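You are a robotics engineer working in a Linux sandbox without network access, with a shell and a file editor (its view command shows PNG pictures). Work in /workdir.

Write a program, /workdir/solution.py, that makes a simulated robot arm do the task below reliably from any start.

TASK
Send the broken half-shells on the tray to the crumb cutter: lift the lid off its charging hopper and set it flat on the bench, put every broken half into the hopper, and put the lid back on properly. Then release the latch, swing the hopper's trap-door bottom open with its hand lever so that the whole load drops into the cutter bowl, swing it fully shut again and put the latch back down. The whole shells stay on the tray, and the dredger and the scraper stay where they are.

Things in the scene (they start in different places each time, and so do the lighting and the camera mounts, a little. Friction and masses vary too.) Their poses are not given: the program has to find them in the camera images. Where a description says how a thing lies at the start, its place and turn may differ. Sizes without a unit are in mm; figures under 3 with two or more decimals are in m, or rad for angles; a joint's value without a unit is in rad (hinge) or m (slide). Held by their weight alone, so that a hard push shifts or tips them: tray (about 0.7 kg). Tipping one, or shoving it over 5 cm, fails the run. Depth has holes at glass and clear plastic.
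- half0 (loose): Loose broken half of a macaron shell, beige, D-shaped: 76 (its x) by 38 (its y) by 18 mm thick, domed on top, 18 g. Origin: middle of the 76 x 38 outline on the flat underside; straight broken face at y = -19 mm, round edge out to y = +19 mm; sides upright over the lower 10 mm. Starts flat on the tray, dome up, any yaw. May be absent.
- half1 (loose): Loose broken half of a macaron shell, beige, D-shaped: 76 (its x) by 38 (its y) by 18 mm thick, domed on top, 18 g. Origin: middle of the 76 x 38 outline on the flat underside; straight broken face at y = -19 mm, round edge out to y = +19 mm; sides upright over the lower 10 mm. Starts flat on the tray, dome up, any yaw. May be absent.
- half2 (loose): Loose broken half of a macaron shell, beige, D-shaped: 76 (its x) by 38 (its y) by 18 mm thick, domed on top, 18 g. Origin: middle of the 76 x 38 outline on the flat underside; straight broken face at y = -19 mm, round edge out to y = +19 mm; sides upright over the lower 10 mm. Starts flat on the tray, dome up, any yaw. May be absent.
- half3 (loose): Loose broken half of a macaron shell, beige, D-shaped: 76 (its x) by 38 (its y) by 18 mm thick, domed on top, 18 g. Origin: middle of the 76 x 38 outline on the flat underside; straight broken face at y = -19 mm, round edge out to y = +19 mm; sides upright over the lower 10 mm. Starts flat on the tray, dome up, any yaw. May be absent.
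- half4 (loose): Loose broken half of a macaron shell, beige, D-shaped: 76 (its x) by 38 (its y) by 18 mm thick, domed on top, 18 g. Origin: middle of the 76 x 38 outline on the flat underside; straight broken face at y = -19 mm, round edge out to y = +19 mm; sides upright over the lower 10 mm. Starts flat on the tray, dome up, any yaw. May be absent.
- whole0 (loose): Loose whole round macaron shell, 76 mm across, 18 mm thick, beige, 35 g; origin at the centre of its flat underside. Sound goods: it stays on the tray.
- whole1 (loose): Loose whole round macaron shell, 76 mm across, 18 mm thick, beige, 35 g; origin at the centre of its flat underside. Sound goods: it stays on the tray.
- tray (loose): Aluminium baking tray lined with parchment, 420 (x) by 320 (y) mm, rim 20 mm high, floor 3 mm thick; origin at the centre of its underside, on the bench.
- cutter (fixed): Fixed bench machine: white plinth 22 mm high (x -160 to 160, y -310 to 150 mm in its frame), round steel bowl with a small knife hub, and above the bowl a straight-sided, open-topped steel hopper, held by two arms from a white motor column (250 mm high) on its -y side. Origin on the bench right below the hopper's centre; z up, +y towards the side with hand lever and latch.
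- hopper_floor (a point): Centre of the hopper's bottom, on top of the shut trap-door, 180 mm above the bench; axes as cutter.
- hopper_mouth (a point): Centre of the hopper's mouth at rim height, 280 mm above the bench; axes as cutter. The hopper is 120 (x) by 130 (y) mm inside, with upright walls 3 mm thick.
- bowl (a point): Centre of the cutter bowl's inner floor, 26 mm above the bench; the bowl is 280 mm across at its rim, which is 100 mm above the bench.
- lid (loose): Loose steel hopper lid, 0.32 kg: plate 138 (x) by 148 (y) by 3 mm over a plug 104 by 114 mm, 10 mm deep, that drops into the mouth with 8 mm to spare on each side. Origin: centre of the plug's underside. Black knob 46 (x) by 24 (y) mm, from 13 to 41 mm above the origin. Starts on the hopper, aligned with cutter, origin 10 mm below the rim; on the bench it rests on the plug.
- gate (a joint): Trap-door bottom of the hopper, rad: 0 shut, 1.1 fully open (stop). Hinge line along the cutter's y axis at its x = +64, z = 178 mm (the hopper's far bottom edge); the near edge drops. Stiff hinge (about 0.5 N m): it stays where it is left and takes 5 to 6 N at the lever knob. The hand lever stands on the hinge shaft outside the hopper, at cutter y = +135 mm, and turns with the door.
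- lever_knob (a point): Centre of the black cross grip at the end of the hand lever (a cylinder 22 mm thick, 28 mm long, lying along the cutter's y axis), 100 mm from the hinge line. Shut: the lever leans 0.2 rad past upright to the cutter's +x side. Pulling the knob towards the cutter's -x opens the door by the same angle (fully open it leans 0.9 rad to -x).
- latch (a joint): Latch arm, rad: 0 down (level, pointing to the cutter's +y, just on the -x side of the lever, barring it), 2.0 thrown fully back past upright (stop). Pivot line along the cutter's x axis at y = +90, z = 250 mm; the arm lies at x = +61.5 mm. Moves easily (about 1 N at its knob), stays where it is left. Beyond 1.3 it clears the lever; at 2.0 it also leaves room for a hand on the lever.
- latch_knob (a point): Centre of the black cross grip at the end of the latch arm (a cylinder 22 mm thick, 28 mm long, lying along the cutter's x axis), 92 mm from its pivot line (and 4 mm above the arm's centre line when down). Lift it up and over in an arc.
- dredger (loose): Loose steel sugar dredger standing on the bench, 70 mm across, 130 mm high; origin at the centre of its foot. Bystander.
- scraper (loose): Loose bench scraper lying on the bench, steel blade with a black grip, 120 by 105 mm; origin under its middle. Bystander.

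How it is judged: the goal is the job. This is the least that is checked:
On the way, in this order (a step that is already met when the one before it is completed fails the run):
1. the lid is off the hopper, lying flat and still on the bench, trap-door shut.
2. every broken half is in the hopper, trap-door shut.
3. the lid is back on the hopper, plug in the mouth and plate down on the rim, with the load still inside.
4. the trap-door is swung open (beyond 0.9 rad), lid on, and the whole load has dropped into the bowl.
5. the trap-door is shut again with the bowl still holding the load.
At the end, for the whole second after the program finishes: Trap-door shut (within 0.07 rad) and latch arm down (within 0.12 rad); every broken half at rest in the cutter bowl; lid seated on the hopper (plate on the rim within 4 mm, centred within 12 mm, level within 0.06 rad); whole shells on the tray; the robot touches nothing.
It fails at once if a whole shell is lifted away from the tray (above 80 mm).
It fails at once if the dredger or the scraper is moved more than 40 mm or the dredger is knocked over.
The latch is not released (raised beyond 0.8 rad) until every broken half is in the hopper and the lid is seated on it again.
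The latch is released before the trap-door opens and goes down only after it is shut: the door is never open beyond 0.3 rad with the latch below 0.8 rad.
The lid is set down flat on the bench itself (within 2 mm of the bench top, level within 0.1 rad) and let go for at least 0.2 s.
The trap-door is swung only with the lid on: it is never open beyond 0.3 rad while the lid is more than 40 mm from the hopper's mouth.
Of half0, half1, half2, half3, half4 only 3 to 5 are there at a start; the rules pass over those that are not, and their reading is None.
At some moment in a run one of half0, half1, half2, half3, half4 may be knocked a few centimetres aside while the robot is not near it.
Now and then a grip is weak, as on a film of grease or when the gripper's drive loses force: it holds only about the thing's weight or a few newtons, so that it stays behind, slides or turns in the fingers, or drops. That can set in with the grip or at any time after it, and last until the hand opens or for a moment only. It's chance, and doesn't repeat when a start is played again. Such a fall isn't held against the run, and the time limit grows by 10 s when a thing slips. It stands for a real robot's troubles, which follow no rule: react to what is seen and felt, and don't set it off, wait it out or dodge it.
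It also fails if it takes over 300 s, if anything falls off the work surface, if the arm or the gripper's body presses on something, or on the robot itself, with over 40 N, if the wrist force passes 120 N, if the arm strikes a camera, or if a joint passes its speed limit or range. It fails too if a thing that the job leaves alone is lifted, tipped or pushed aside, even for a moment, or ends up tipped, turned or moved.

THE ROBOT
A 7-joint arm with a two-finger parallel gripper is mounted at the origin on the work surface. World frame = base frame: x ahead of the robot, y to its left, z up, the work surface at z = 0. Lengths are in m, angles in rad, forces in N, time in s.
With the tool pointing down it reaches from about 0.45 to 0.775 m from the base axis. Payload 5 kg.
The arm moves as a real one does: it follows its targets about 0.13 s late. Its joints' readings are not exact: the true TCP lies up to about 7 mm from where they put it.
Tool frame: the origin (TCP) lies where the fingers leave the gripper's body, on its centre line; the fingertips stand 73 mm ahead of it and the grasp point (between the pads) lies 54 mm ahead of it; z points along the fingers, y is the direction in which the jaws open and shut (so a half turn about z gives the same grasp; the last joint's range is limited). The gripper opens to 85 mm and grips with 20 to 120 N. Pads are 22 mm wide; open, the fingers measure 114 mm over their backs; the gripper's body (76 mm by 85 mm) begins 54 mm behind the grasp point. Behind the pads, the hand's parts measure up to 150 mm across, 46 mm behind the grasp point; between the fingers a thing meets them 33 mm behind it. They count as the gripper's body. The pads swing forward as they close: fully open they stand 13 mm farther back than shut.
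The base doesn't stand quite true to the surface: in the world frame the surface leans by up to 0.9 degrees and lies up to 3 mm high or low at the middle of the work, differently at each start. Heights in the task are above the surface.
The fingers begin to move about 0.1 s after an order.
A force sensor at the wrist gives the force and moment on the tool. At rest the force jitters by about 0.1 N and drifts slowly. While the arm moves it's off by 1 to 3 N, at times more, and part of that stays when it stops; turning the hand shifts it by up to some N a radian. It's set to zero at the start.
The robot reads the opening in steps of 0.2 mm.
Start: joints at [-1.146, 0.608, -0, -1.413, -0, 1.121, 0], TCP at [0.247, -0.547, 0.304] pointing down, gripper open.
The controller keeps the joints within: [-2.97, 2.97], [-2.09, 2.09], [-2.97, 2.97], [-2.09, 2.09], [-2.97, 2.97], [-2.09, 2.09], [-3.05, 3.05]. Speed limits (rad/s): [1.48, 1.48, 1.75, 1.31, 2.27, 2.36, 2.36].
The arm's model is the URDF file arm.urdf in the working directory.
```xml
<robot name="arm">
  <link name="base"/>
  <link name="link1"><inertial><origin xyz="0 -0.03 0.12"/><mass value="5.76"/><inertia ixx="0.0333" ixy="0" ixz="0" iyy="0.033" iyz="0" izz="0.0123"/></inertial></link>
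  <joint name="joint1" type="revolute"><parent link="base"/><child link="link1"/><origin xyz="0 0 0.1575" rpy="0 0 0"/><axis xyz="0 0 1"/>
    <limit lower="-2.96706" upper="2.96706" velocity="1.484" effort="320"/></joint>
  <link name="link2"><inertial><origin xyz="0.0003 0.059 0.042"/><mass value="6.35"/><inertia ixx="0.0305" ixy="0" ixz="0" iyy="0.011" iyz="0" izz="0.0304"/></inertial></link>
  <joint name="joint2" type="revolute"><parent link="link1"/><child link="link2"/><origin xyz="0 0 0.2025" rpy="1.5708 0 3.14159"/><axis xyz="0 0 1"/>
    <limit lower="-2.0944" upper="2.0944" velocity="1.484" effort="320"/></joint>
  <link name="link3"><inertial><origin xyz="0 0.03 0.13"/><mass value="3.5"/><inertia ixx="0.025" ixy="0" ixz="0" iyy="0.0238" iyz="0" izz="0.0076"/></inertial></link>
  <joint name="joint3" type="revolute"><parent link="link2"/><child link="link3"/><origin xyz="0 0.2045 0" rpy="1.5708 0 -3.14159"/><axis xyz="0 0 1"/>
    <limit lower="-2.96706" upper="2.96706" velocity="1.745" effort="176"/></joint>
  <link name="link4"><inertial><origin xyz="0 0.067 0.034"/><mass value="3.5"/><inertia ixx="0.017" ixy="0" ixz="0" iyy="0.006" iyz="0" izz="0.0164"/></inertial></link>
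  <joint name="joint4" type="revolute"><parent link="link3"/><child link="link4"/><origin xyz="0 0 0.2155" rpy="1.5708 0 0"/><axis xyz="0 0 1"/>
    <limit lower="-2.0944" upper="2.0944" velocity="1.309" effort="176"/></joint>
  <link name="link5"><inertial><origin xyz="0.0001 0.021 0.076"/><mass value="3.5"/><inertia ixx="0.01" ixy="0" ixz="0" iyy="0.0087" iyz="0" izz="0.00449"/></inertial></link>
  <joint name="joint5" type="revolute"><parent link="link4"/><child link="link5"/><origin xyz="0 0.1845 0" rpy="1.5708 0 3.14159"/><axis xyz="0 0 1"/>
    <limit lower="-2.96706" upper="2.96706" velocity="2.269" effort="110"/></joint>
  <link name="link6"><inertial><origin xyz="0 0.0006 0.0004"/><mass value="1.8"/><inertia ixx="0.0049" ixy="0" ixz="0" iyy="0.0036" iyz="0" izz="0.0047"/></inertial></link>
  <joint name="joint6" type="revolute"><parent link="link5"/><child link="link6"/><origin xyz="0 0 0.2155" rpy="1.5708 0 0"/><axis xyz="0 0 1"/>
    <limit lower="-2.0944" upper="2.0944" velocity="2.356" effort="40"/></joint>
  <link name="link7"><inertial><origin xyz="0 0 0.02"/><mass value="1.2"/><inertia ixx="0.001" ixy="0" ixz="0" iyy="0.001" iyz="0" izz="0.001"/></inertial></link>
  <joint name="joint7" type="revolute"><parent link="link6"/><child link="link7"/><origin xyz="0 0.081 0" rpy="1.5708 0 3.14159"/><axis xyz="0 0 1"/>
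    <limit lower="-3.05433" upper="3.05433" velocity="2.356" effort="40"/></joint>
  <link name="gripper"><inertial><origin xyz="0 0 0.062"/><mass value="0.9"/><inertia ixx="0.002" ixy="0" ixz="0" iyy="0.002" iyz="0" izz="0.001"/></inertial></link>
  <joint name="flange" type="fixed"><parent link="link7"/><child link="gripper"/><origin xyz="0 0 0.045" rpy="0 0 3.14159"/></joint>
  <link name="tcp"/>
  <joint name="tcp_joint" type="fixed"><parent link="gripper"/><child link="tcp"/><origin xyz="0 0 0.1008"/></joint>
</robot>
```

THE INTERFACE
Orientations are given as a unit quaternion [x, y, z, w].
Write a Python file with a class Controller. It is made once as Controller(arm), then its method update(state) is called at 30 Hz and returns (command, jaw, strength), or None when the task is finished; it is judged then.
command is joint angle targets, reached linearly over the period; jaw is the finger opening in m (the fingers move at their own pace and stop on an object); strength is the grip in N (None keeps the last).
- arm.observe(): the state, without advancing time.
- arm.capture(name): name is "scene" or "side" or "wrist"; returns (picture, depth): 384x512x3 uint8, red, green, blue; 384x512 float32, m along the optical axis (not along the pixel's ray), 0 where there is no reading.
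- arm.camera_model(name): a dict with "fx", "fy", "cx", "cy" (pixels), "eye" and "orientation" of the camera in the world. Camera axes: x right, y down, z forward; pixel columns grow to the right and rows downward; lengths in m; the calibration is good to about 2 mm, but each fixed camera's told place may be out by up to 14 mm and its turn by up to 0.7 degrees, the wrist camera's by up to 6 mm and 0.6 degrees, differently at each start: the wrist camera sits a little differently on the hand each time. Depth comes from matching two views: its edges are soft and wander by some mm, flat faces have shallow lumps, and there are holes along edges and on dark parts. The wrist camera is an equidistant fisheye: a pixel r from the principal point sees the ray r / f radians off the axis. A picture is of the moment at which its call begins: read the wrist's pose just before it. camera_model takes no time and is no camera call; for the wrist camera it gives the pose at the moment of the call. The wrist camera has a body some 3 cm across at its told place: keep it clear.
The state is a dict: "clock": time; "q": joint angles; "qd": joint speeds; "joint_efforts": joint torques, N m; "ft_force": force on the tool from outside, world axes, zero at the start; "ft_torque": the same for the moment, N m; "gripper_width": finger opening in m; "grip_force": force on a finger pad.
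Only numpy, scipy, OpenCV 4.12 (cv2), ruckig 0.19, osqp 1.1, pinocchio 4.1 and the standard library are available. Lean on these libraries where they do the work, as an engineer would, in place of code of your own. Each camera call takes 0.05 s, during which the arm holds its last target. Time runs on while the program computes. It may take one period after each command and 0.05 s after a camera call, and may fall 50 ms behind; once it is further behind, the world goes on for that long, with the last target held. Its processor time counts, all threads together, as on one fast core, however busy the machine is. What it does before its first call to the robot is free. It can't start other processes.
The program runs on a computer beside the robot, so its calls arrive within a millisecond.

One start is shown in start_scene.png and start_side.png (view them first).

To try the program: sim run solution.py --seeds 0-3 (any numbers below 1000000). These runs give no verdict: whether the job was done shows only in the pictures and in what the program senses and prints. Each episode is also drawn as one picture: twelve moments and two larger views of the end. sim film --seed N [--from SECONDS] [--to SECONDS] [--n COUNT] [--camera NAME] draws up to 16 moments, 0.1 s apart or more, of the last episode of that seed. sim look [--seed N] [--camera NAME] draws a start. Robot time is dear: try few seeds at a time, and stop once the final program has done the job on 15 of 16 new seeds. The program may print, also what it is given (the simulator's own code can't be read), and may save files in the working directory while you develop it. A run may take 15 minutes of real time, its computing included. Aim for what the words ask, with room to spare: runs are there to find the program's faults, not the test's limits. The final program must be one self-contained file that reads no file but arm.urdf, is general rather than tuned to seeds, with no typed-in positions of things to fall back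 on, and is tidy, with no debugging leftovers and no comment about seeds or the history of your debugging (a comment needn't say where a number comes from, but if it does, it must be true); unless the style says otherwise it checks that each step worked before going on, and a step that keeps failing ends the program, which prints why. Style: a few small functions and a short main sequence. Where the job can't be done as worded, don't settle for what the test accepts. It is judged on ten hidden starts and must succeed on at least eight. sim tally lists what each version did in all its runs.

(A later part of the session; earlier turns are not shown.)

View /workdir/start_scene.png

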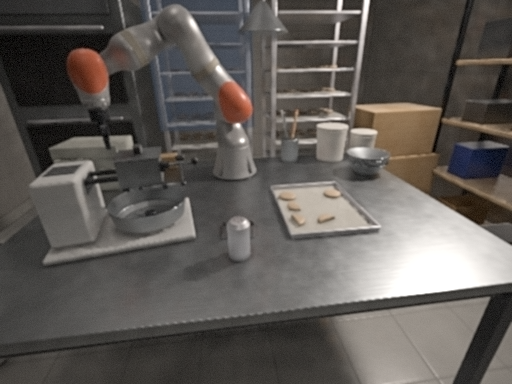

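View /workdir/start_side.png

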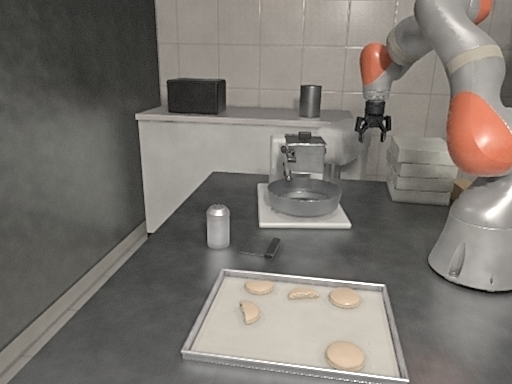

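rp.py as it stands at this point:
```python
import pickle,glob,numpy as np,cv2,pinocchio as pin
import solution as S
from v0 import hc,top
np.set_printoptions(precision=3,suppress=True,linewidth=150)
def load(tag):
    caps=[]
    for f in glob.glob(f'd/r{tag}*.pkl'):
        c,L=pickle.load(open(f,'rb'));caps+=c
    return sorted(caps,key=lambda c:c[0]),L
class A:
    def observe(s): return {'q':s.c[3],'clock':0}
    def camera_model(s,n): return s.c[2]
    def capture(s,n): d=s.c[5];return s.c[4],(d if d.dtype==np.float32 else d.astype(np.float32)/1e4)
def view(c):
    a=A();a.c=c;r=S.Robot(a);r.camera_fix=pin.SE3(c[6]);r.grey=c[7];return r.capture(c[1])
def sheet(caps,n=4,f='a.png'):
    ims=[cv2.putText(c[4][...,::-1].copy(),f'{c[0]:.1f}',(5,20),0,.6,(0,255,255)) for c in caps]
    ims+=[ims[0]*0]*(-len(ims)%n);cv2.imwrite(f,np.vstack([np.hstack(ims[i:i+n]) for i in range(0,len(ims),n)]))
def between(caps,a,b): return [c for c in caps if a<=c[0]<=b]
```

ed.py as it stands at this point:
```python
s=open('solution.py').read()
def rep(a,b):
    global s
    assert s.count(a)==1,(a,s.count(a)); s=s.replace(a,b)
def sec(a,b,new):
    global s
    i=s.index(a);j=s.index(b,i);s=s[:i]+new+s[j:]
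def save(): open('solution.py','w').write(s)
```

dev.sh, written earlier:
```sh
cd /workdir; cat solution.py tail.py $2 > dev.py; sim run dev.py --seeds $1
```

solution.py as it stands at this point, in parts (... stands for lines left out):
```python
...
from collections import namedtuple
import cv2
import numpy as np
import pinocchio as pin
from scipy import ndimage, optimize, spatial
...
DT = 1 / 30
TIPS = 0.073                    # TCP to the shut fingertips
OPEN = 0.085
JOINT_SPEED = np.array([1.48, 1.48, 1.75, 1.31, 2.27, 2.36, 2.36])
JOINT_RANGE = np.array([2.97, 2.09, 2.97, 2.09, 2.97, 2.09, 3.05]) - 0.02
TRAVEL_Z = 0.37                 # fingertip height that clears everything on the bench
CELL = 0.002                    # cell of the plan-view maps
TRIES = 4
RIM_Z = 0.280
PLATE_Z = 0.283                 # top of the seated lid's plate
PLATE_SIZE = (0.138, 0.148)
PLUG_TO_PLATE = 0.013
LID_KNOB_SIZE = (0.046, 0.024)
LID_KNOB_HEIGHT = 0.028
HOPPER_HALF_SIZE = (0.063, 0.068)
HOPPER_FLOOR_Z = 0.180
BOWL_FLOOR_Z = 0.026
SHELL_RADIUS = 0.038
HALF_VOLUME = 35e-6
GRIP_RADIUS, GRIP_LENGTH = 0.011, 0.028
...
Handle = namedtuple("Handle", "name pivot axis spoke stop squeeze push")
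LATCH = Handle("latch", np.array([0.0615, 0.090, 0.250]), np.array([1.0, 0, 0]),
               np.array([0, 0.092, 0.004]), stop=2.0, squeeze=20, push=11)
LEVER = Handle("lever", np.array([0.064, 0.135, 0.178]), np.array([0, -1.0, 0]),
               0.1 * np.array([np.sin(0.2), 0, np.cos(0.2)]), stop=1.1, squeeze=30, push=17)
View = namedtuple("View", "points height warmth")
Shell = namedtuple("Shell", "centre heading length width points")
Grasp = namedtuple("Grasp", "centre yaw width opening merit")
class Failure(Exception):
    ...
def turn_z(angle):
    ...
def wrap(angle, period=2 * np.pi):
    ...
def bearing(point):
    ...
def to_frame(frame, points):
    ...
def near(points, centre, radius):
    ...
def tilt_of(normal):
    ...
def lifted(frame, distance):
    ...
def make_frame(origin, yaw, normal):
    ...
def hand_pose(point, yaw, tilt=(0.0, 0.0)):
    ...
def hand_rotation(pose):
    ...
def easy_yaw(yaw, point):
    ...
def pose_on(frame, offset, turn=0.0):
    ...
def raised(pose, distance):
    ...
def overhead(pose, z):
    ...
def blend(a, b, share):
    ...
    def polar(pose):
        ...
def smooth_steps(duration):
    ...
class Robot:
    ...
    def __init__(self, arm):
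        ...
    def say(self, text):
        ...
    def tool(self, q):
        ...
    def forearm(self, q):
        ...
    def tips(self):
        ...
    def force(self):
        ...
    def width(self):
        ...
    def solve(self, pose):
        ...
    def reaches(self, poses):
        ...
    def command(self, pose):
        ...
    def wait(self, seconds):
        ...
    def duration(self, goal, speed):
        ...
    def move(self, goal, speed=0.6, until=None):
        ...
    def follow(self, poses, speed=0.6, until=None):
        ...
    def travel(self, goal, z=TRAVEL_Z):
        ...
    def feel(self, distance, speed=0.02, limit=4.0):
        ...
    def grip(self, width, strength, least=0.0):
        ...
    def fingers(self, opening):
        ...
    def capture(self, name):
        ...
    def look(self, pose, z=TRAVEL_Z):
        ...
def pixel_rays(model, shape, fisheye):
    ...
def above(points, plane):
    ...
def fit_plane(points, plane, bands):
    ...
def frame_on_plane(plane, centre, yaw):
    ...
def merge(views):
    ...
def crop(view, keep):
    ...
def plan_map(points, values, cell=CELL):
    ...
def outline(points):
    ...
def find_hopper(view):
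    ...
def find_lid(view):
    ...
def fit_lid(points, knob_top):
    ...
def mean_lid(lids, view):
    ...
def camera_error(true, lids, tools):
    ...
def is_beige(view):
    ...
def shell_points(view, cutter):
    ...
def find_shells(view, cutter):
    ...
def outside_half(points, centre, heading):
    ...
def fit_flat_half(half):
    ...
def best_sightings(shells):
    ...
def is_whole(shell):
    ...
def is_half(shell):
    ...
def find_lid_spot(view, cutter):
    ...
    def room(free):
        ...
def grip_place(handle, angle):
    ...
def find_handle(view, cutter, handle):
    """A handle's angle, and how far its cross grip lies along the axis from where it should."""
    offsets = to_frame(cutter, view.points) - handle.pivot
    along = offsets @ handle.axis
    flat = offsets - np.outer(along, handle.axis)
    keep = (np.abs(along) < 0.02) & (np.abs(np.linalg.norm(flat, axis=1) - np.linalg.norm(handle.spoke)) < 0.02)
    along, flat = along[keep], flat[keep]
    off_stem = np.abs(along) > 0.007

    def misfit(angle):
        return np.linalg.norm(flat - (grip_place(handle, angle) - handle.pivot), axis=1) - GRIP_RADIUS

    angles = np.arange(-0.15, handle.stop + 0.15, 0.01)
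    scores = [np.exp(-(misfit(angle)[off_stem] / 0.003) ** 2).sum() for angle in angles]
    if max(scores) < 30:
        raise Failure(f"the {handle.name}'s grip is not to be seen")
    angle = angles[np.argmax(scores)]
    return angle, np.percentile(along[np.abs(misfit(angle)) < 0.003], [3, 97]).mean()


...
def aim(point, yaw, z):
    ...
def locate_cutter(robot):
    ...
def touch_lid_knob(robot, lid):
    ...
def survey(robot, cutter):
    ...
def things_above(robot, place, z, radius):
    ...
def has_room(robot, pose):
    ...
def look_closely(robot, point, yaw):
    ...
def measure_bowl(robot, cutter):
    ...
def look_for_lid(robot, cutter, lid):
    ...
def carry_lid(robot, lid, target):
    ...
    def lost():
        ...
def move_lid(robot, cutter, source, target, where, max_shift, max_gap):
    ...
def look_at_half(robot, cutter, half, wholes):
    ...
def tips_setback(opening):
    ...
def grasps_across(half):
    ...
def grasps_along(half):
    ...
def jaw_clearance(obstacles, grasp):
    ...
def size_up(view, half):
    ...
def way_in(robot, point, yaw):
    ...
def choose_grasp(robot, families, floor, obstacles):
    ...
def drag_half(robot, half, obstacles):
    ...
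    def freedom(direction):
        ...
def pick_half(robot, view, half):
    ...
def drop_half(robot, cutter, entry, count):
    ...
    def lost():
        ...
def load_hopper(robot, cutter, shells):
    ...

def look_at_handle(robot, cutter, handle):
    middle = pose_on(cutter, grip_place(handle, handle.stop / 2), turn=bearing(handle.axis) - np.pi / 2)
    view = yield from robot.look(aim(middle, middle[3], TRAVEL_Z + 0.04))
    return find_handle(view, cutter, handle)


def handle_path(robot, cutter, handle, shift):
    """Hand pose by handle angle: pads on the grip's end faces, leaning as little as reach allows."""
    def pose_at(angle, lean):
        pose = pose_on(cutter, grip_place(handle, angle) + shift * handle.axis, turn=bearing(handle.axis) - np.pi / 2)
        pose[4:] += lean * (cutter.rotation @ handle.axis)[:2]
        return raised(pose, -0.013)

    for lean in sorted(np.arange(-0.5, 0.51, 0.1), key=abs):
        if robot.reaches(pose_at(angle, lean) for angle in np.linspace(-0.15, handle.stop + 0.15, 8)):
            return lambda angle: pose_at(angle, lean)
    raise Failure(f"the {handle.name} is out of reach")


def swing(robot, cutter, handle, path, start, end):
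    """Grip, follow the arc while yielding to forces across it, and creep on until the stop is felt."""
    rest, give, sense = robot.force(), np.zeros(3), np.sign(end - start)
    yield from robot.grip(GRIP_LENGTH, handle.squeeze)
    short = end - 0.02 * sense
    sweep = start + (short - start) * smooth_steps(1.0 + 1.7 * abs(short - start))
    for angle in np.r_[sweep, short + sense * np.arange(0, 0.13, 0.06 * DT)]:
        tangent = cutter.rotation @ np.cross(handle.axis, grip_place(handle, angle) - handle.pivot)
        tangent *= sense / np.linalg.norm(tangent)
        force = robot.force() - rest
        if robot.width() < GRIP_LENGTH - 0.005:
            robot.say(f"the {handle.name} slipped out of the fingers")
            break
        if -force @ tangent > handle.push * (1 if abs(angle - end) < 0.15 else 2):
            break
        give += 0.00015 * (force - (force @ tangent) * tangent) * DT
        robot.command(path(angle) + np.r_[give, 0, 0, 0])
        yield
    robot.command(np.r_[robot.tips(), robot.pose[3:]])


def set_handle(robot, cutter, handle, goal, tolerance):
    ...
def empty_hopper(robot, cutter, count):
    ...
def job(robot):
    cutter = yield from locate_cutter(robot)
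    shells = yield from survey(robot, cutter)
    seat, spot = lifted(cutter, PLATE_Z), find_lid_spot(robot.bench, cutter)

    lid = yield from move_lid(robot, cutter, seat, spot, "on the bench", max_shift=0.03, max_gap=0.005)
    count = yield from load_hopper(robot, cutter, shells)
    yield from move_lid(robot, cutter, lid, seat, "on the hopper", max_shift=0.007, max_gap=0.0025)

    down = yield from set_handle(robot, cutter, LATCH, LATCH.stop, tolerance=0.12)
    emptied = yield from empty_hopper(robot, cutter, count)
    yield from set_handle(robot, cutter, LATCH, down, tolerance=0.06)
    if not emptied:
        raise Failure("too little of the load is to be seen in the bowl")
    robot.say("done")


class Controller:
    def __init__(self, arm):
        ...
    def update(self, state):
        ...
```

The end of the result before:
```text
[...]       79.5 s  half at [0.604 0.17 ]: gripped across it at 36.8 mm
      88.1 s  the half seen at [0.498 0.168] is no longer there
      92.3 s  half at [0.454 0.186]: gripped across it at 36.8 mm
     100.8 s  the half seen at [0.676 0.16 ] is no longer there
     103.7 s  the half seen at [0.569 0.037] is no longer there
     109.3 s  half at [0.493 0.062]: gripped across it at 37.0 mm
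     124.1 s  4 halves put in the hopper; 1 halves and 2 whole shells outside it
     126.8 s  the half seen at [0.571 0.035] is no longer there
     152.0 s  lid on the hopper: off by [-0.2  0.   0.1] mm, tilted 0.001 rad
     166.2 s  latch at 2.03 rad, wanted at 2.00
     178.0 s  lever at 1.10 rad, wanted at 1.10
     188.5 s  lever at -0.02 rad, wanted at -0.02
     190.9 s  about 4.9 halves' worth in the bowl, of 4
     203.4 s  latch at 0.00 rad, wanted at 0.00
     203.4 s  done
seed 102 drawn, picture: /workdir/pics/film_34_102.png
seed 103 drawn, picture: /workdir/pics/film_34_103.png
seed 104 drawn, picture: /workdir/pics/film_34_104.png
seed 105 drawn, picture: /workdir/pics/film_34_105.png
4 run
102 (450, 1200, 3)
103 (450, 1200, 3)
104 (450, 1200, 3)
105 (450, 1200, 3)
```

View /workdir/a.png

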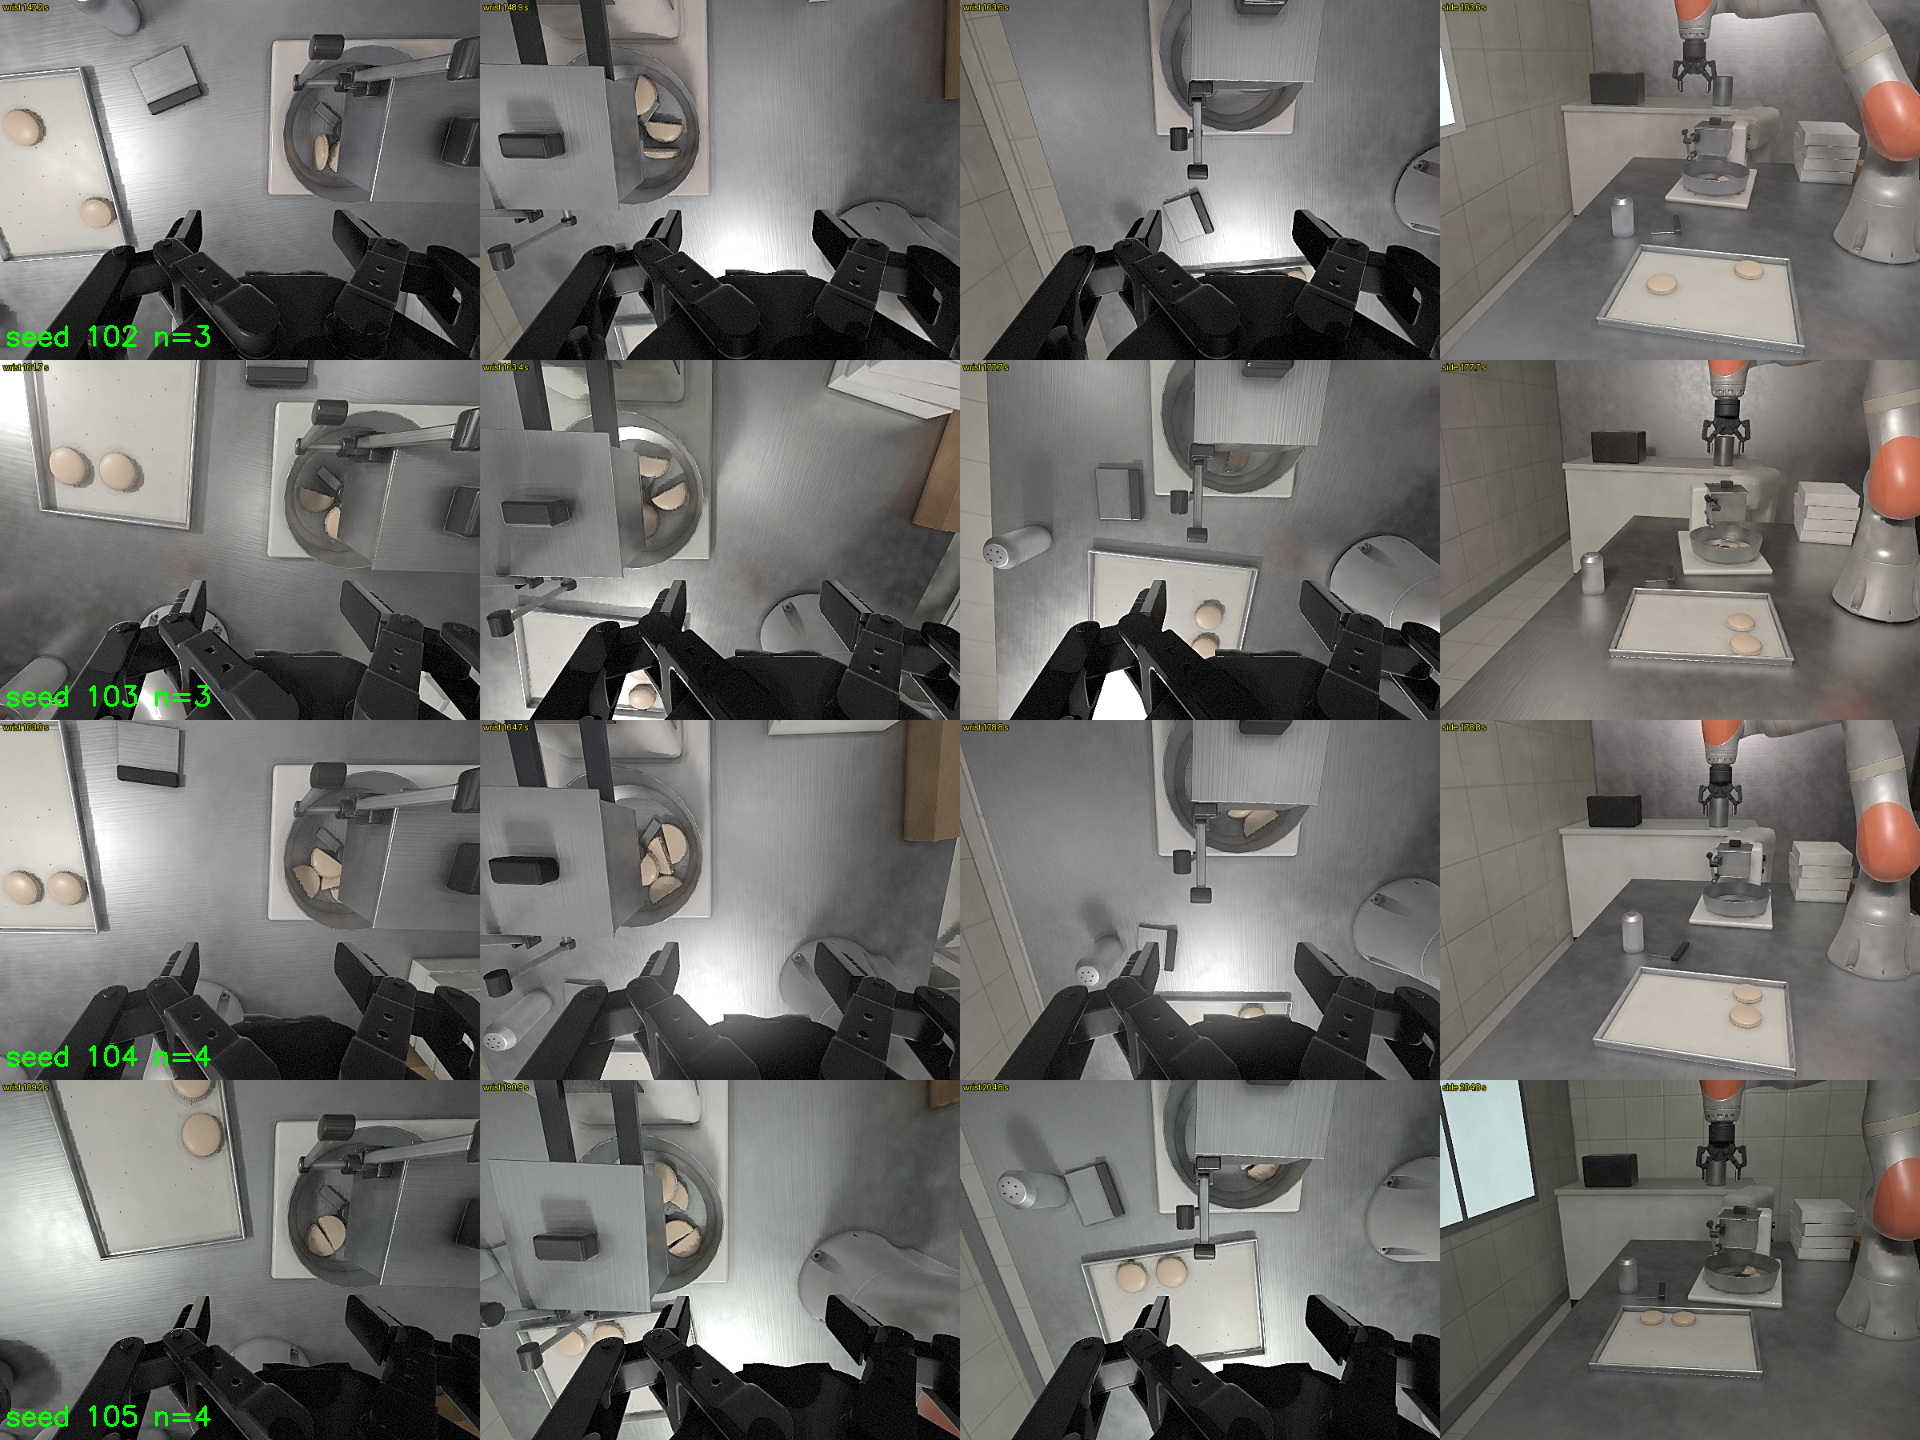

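```bash
cd /workdir; sim film --seed 103 --from 134 --to 149 --n 16 --camera wrist; cp $(ls -t pics/part_*_103.png | head -1) b.png; bash dev.sh 103
```

View /workdir/b.png

```text
picture: /workdir/pics/part_10_103.png
seed 103: ran (182.13 s, 0.12 s of it while the program computed)
  peaks (forces smoothed over 0.04 s; joint_speed as a share of its limit): {'wrist_N': 22.6, 'joint_speed': 0.69}
  printed:
      15.4 s  cutter at [ 0.481 -0.278 -0.   ], turned 0.23 rad; wrist camera off by [ 2.7 -3.1  2.9] mm
      42.2 s  lid on the bench: off by [-0.7 -0.6 -1.2] mm, tilted 0.002 rad
      42.2 s  0 halves put in the hopper; 3 halves and 2 whole shells outside it
      50.2 s  half at [0.633 0.123]: gripped across it at 36.5 mm
      61.6 s  half at [0.622 0.222]: gripped across it at 36.5 mm
      73.2 s  half at [0.536 0.1  ]: gripped across it at 37.7 mm
      73.8 s  the half slipped out of the fingers
      85.9 s  2 halves put in the hopper; 1 halves and 2 whole shells outside it
      94.2 s  half at [0.533 0.097]: gripped across it at 36.5 mm
     109.4 s  3 halves put in the hopper; 0 halves and 2 whole shells outside it
     129.8 s  lid on the hopper: off by [0.7 0.2 0.2] mm, tilted 0.001 rad
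     143.8 s  latch at 2.01 rad, wanted at 2.00
     155.2 s  lever at 1.06 rad, wanted at 1.10
     165.5 s  lever at -0.06 rad, wanted at -0.06
     167.9 s  about 3.0 halves' worth in the bowl, of 3
     180.8 s  latch at 0.00 rad, wanted at 0.00
     180.8 s  done
    tag 73255
seed 103 drawn, picture: /workdir/pics/film_35_103.png
1 run
```

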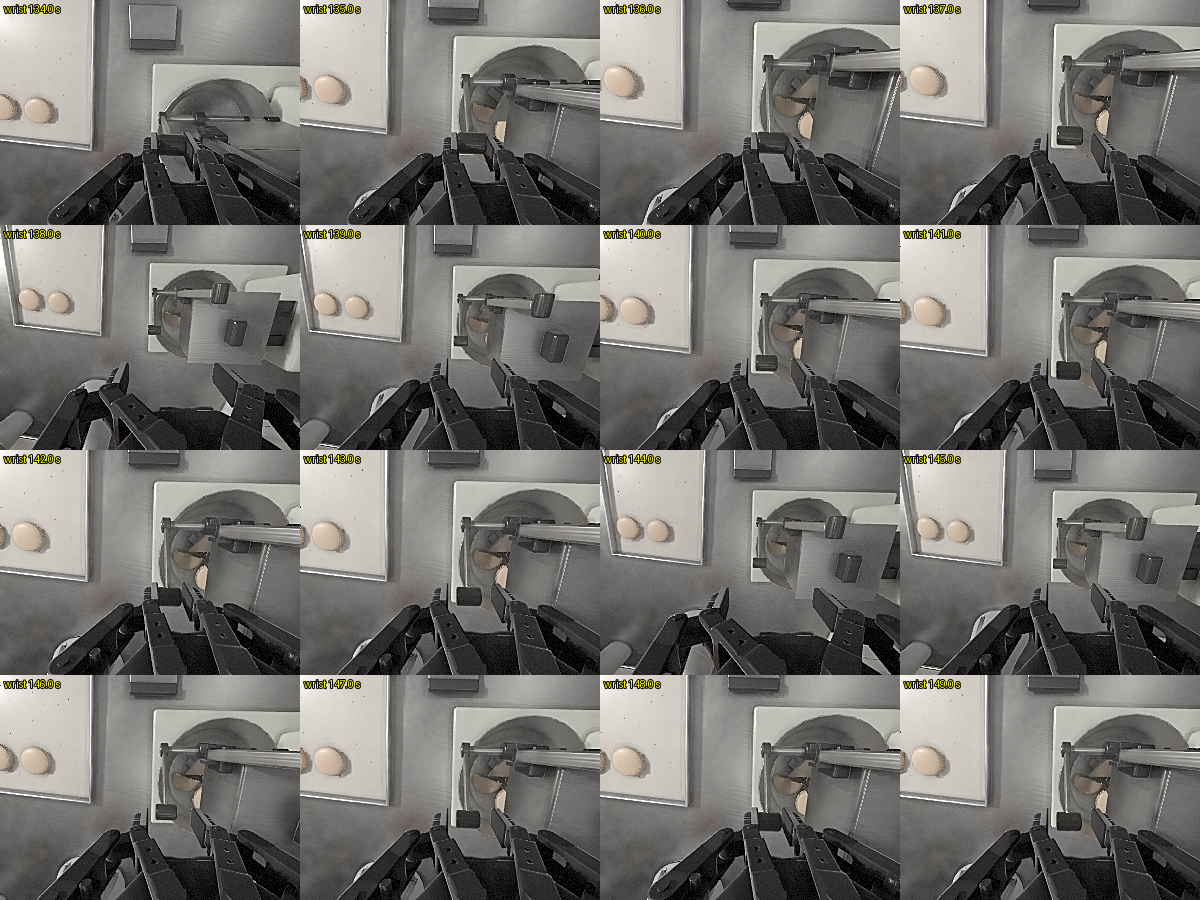

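```bash
cd /workdir; cat > t5.py <<'E'
from rp import *
ims=[]
for t,c,yaw in(('73255',(.481,-.278,0),.23),('34451',(.49,-.417,.003),-.09),('18898',(.479,-.305,.006),-.04)):
    caps,L=load(t);v=view(caps[2]);ls=[S.find_lid(view(k)) for k in caps[2:6]]
    cut=S.make_frame(c,yaw,np.mean([l.rotation[:,2] for l in ls],0));h=S.LEVER
    for k in (caps[-6],caps[-5]):
        v=view(k);l=S.to_frame(cut,v.points);m=(abs(l[:,1]-.135)<.02)&(l[:,2]>.17);print(t,S.find_handle(v,cut,h))
        im=np.zeros((500,500,3),np.uint8);px=lambda p:(int((p[0]+.05)*3000),int((.31-p[2])*3000))
        for p in l[m]: cv2.circle(im,px(p),1,(0,255,255) if abs(p[1]-.135)>.007 else (120,120,120))
        for a in(0,.85,1.1): cv2.circle(im,px(S.grip_place(h,a)),33,(0,255,0))
        ims.append(im)
    k=caps[-6];ims.append(cv2.resize(k[4][60:260,180:380,::-1],(500,500)));d=k[5].astype(float)/1e4;ims.append(cv2.resize(hc(d,.2,.6)[60:260,180:380]*(d>0)[60:260,180:380,None],(500,500),interpolation=0))
cv2.imwrite('a.png',np.vstack([np.hstack(ims[i:i+4]) for i in(0,4,8)]))
E
python3 t5.py
```

View /workdir/a.png

```text
73255 (np.float64(1.0700000000000012), np.float64(-0.002092746214355275))
73255 (np.float64(-0.059999999999999915), np.float64(-0.0008507308029981004))
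34451 (np.float64(1.0900000000000012), np.float64(-0.0005222649906194664))
34451 (np.float64(-0.0399999999999999), np.float64(0.0009130022770783234))
18898 (np.float64(1.0800000000000012), np.float64(0.0024591423941332383))
18898 (np.float64(-0.059999999999999915), np.float64(0.003499244401806941))
```

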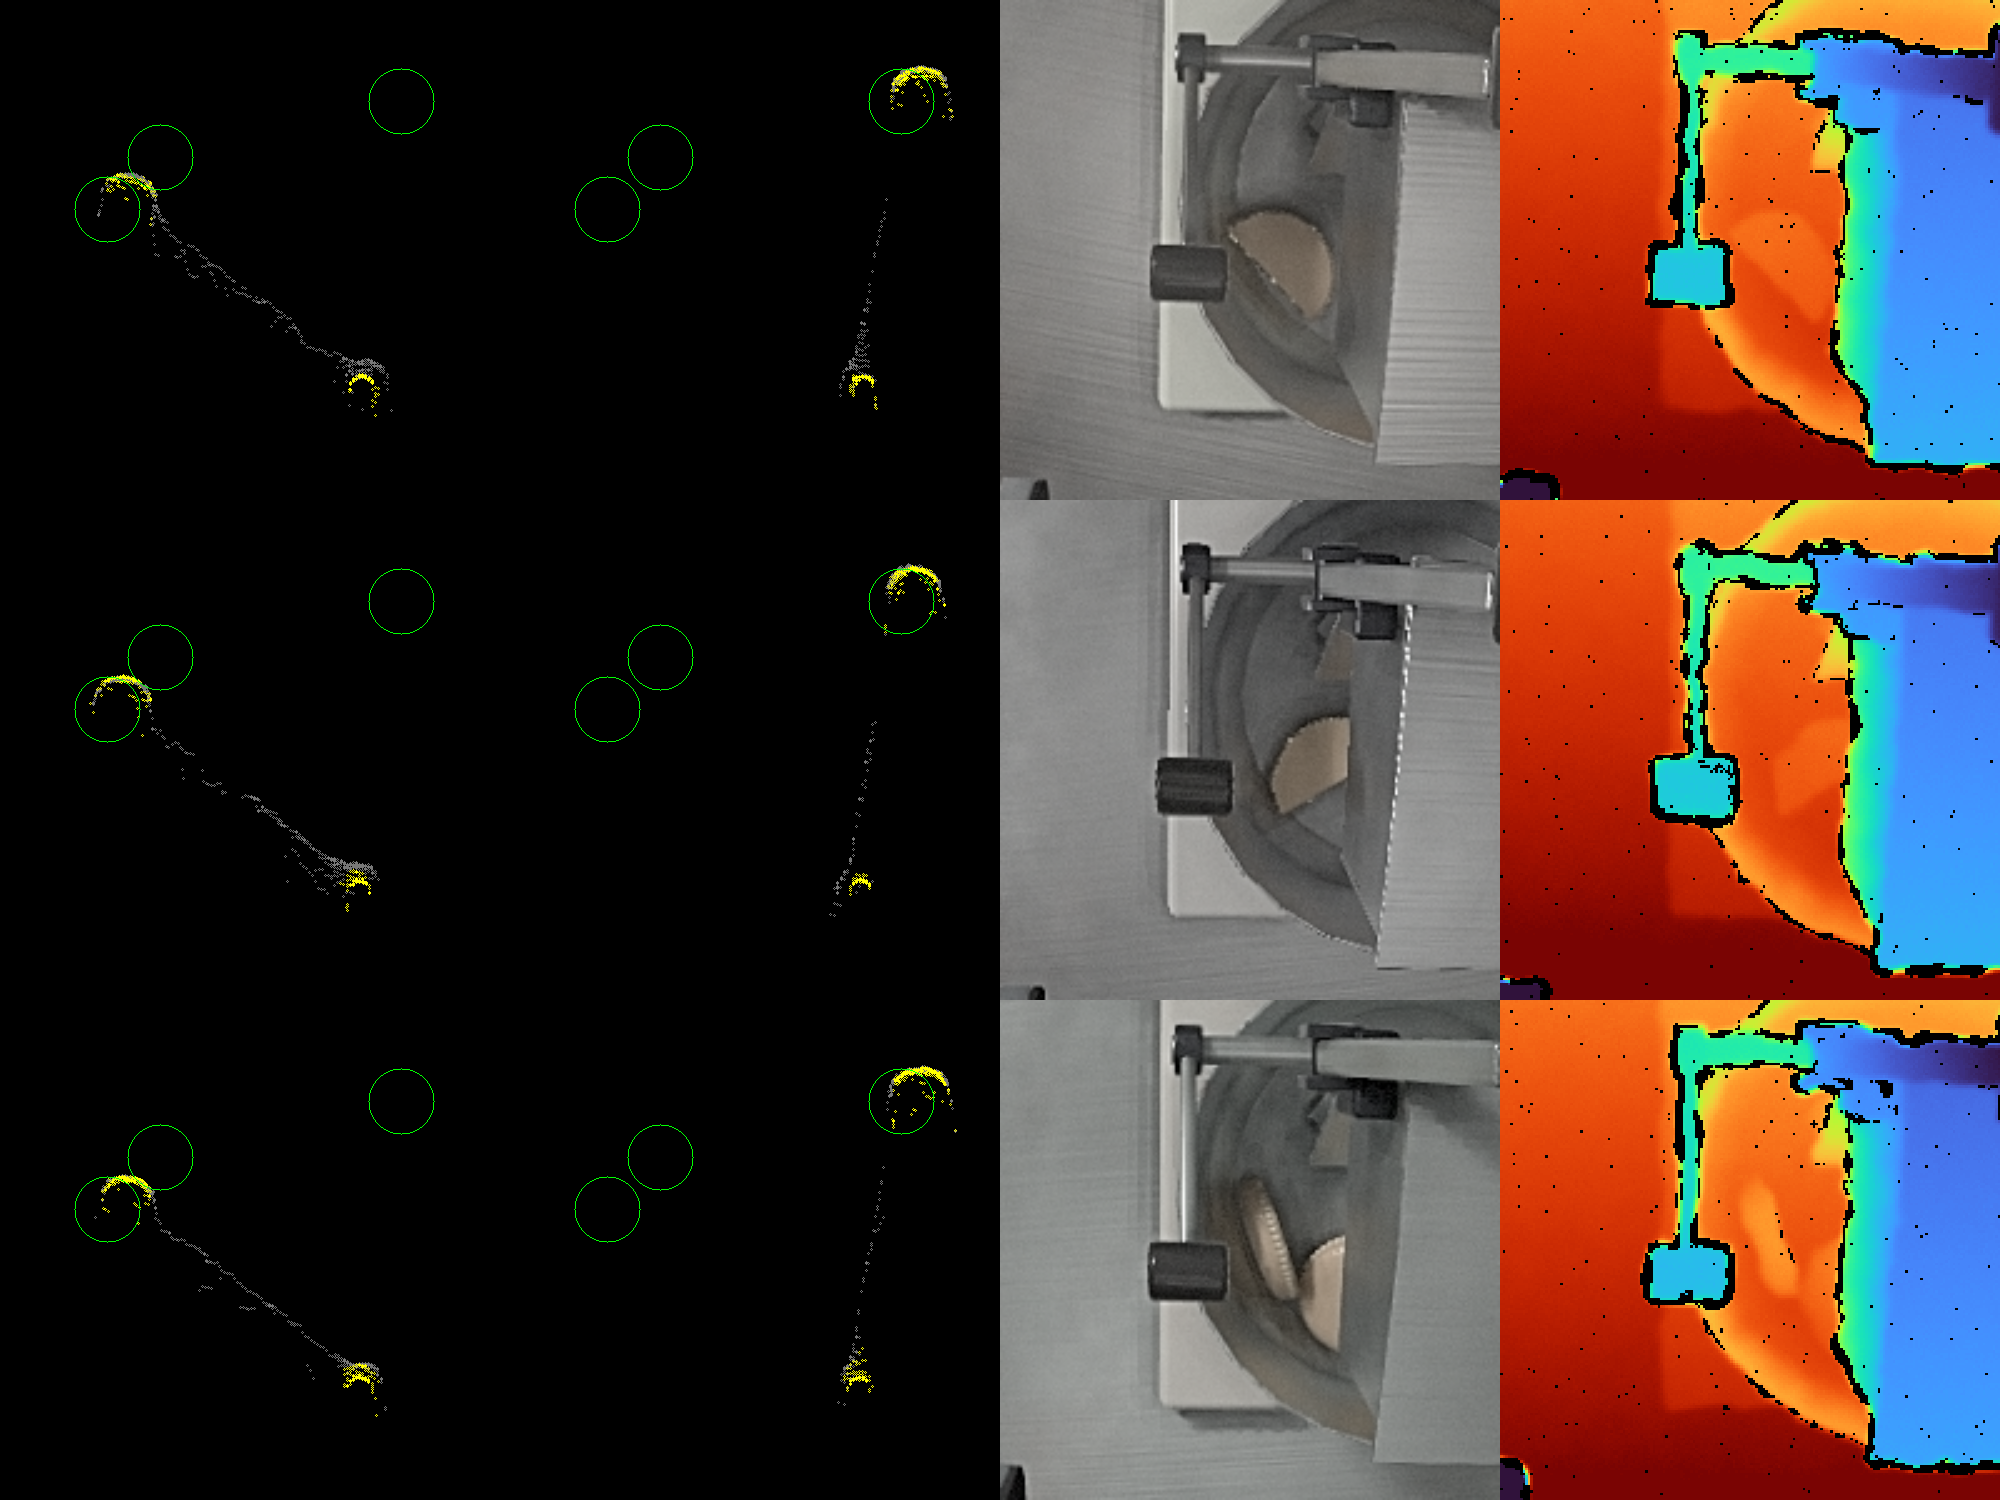

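```bash
cd /workdir; cat > t6.py <<'E'
from rp import *
for t in('73255','34451','18898','77917','19693','55863','28549','91562','44279','37625'):
    caps,L=load(t);fix=caps[-1][6];cs=[c[:6]+(fix,c[7]) for c in caps[2:6]];vs=[view(k) for k in cs];ls=[S.find_lid(v) for v in vs]
    cut=S.lifted(S.mean_lid(ls,S.merge(vs)),-.283);o=[]
    for v in vs+[view(caps[-5]),view(caps[-1])]:
        l=S.to_frame(cut,v.points);m=(abs(l[:,1]-.135)<.01)&(abs(l[:,0]-.084)<.02)&(l[:,2]>.278);m2=(abs(l[:,1]-.182)<.006)&(abs(l[:,0]-.0615)<.03)&(l[:,2]>.255)
        o.append([np.percentile(l[k,0],[5,95]).mean()*1e3-n if k.sum()>30 else np.nan for k,n in((m,83.9),(m2,61.5))])
    sv=[k for k in caps if k[0]>60 and abs(k[2]['eye'][2]-.554)<.002 and abs(k[3][6]-1.57)<.02][:7]
    l=S.to_frame(cut,S.merge([view(k) for k in sv]).points);m=(abs(l[:,2]-.278)<.006)&(abs(l[:,:2])<.08).all(1)
    c,hd,a,b=S.outline(l[m]) if m.sum()>30 else (0,0,0,0)
    print(t,'lever dx',np.array(o)[:,0].round(1),'latch dx',np.array(o)[:,1].round(1),'yaws',np.array([S.wrap(S.bearing((cut.inverse()*k).rotation[:,0]),np.pi) for k in ls]),'mouth',np.round(c*1e3,1),round(hd-np.pi/2,3))
E
python3 t6.py
```

```text
73255 lever dx [nan 8.5 2.9 nan 6.2 6.9] latch dx [4.  nan 5.2 nan nan 8.4] yaws [-0.009  0.009 -0.004  0.004] mouth [2.2 3. ] -0.052
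34451 lever dx [ 0.4  0.9  0.5 -0.6  4.3  4.2] latch dx [-0.4  nan  1.2  nan  nan  4.6] yaws [-0.009 -0.004  0.004  0.009] mouth [-0.1  1.3] 0.0
18898 lever dx [1.5 1.9 nan 1.3 5.4 4.7] latch dx [-8.7  nan  1.2  nan  nan  6.4] yaws [ 0.001  0.001  0.001 -0.003] mouth [0.4 0.4] -0.035
77917 lever dx [-2.9  nan -1.5  nan  2.7  2.6] latch dx [-1.6  nan -0.1  nan  nan  4.3] yaws [-0.001  0.003  0.003 -0.005] mouth [-3.1  2.4] -0.026
19693 lever dx [-6.  -4.2  nan -5.  -0.2 -0.1] latch dx [ nan  3.8 -4.7  nan  nan  0.8] yaws [ 0.007 -0.002 -0.007  0.002] mouth [-3.8  0.5] -0.017
55863 lever dx [-3.3  nan -1.5  nan  2.4  2.7] latch dx [ -3.4 -10.1  -0.3   nan   nan   3.1] yaws [-0.001  0.008 -0.001 -0.005] mouth [-2.9 -0.3] -0.009
28549 lever dx [-3.6 -3.3  nan -4.   0.4  0.3] latch dx [-10.5   nan  -2.7   nan   nan   0.1] yaws [-0.003  0.005 -0.003  0.001] mouth [-1.   0.8] 0.0
91562 lever dx [ -4.1  -3.2 -10.1   nan   1.3   1.2] latch dx [-3.4  nan -2.3  nan  nan  1.5] yaws [-0.001  0.003 -0.001 -0.001] mouth [-3.1  1.3] -0.004
44279 lever dx [-1.4 -0.7  nan -1.8  3.6  3.2] latch dx [nan 0.7 nan nan nan 3. ] yaws [ 0.003 -0.001 -0.001 -0.001] mouth [ 2.1 -1.3] -0.004
37625 lever dx [-3.7 -1.9  nan -2.4  1.2  1.5] latch dx [-11.4   nan  -3.1   nan   nan   1.7] yaws [ 0.     0.004 -0.009  0.004] mouth [1.  0.1] 0.026
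```

```bash
cd /workdir; python3 - <<'E'
from ed import *
rep('''    keep = (np.abs(along) < 0.02) & (''','''    keep = (np.abs(along) < 0.026) & (''')
rep('''        return np.linalg.norm(flat - (grip_place(handle, angle) - handle.pivot), axis=1) - GRIP_RADIUS
''','''        """The points' distances from the upper side of the grip."""
        offset = flat - (grip_place(handle, angle) - handle.pivot)
        return np.where(offset[:, 2] > 0, np.abs(np.linalg.norm(offset, axis=1) - GRIP_RADIUS), 1.0)
''')
rep("along[np.abs(misfit(angle)) < 0.003]","along[misfit(angle) < 0.003]")
rep('''def handle_path(''','''def square_up(robot, cutter):
    """The cutter's frame with its heading taken from the latch, which shows it better than the lid does."""
    angle, shift = yield from look_at_handle(robot, cutter, LATCH)
    if abs(angle) > 0.12:
        raise Failure("the latch is not down")
    return cutter * pin.SE3(turn_z(-shift / grip_place(LATCH, 0.0)[1]), np.zeros(3))


def handle_path(''')
rep('''    down = yield from set_handle''','''    cutter = yield from square_up(robot, cutter)
    down = yield from set_handle''')
rep("0.15 else 2)","0.15 else 1.5)")
save()
E
cat > t7.py <<'E'
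from rp import *
for t in('73255','34451','18898','77917','19693','55863','28549','91562','44279','37625'):
    caps,L=load(t);fix=caps[-1][6];cs=[c[:6]+(fix,c[7]) for c in caps[2:6]];vs=[view(k) for k in cs];ls=[S.find_lid(v) for v in vs]
    cut=S.lifted(S.mean_lid(ls,S.merge(vs)),-.283);V=[view(caps[i]) for i in(-1,-2,-5,-6)];H=[S.LATCH,S.LATCH,S.LEVER,S.LEVER]
    f=lambda c:np.array([S.find_handle(v,c,h) for v,h in zip(V,H)])*[1,1000]
    a=f(cut);c2=cut*pin.SE3(S.turn_z(-a[0,1]/182),np.zeros(3));b=f(c2)
    print(t,a[:,0].round(2),a[:,1].round(1),'->',b[:,0].round(2),b[:,1].round(1))
E
python3 t7.py; python3 -m pyflakes solution.py
```

```text
73255 [ 0.    2.01 -0.06  1.07] [ 8.8  5.6 -0.5 -2.1] -> [-0.01  1.98 -0.01  1.1 ] [-0.2  2.9 -4.7 -1.7]
34451 [-0.01  2.01 -0.04  1.09] [ 5.1  4.   0.3 -0.9] -> [-0.01  2.   -0.01  1.1 ] [-0.2  2.6 -2.1 -0. ]
18898 [ 0.    2.04 -0.05  1.08] [5.8 4.6 2.7 1.9] -> [-0.01  2.02 -0.02  1.1 ] [ 0.3  2.9 -0.2  2.1]
77917 [ 0.    2.   -0.03  1.08] [ 4.   1.7 -1.2 -2.1] -> [0.   1.99 0.   1.1 ] [ 0.2  0.4 -3.1 -2. ]
19693 [-0.01  2.02 -0.01  1.1 ] [ 1.1 -0.3  1.5  0.7] -> [-0.01  2.02 -0.01  1.11] [-0.  -0.6  1.   0.8]
55863 [ 0.    2.03 -0.03  1.09] [3.1 2.8 2.  1.5] -> [ 0.    2.02 -0.01  1.1 ] [-0.   1.9  0.5  1.7]
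28549 [-0.01  2.   -0.01  1.1 ] [ 0.1  1.8 -0.7  0.6] -> [-0.01  2.   -0.01  1.1 ] [ 0.   1.8 -0.7  0.6]
91562 [-0.01  2.02 -0.02  1.1 ] [1.5 1.2 0.7 0.9] -> [-0.01  2.01 -0.01  1.11] [ 0.   0.7 -0.   1. ]
44279 [-0.01  2.02 -0.03  1.09] [3.  3.8 1.1 1.3] -> [-0.01  2.01 -0.02  1.1 ] [-0.3  2.9 -0.4  1.4]
37625 [-0.01  2.01 -0.03  1.1 ] [ 1.2  3.3 -0.7  1.2] -> [-0.01  2.01 -0.02  1.1 ] [ 0.   2.9 -1.3  1.3]
```

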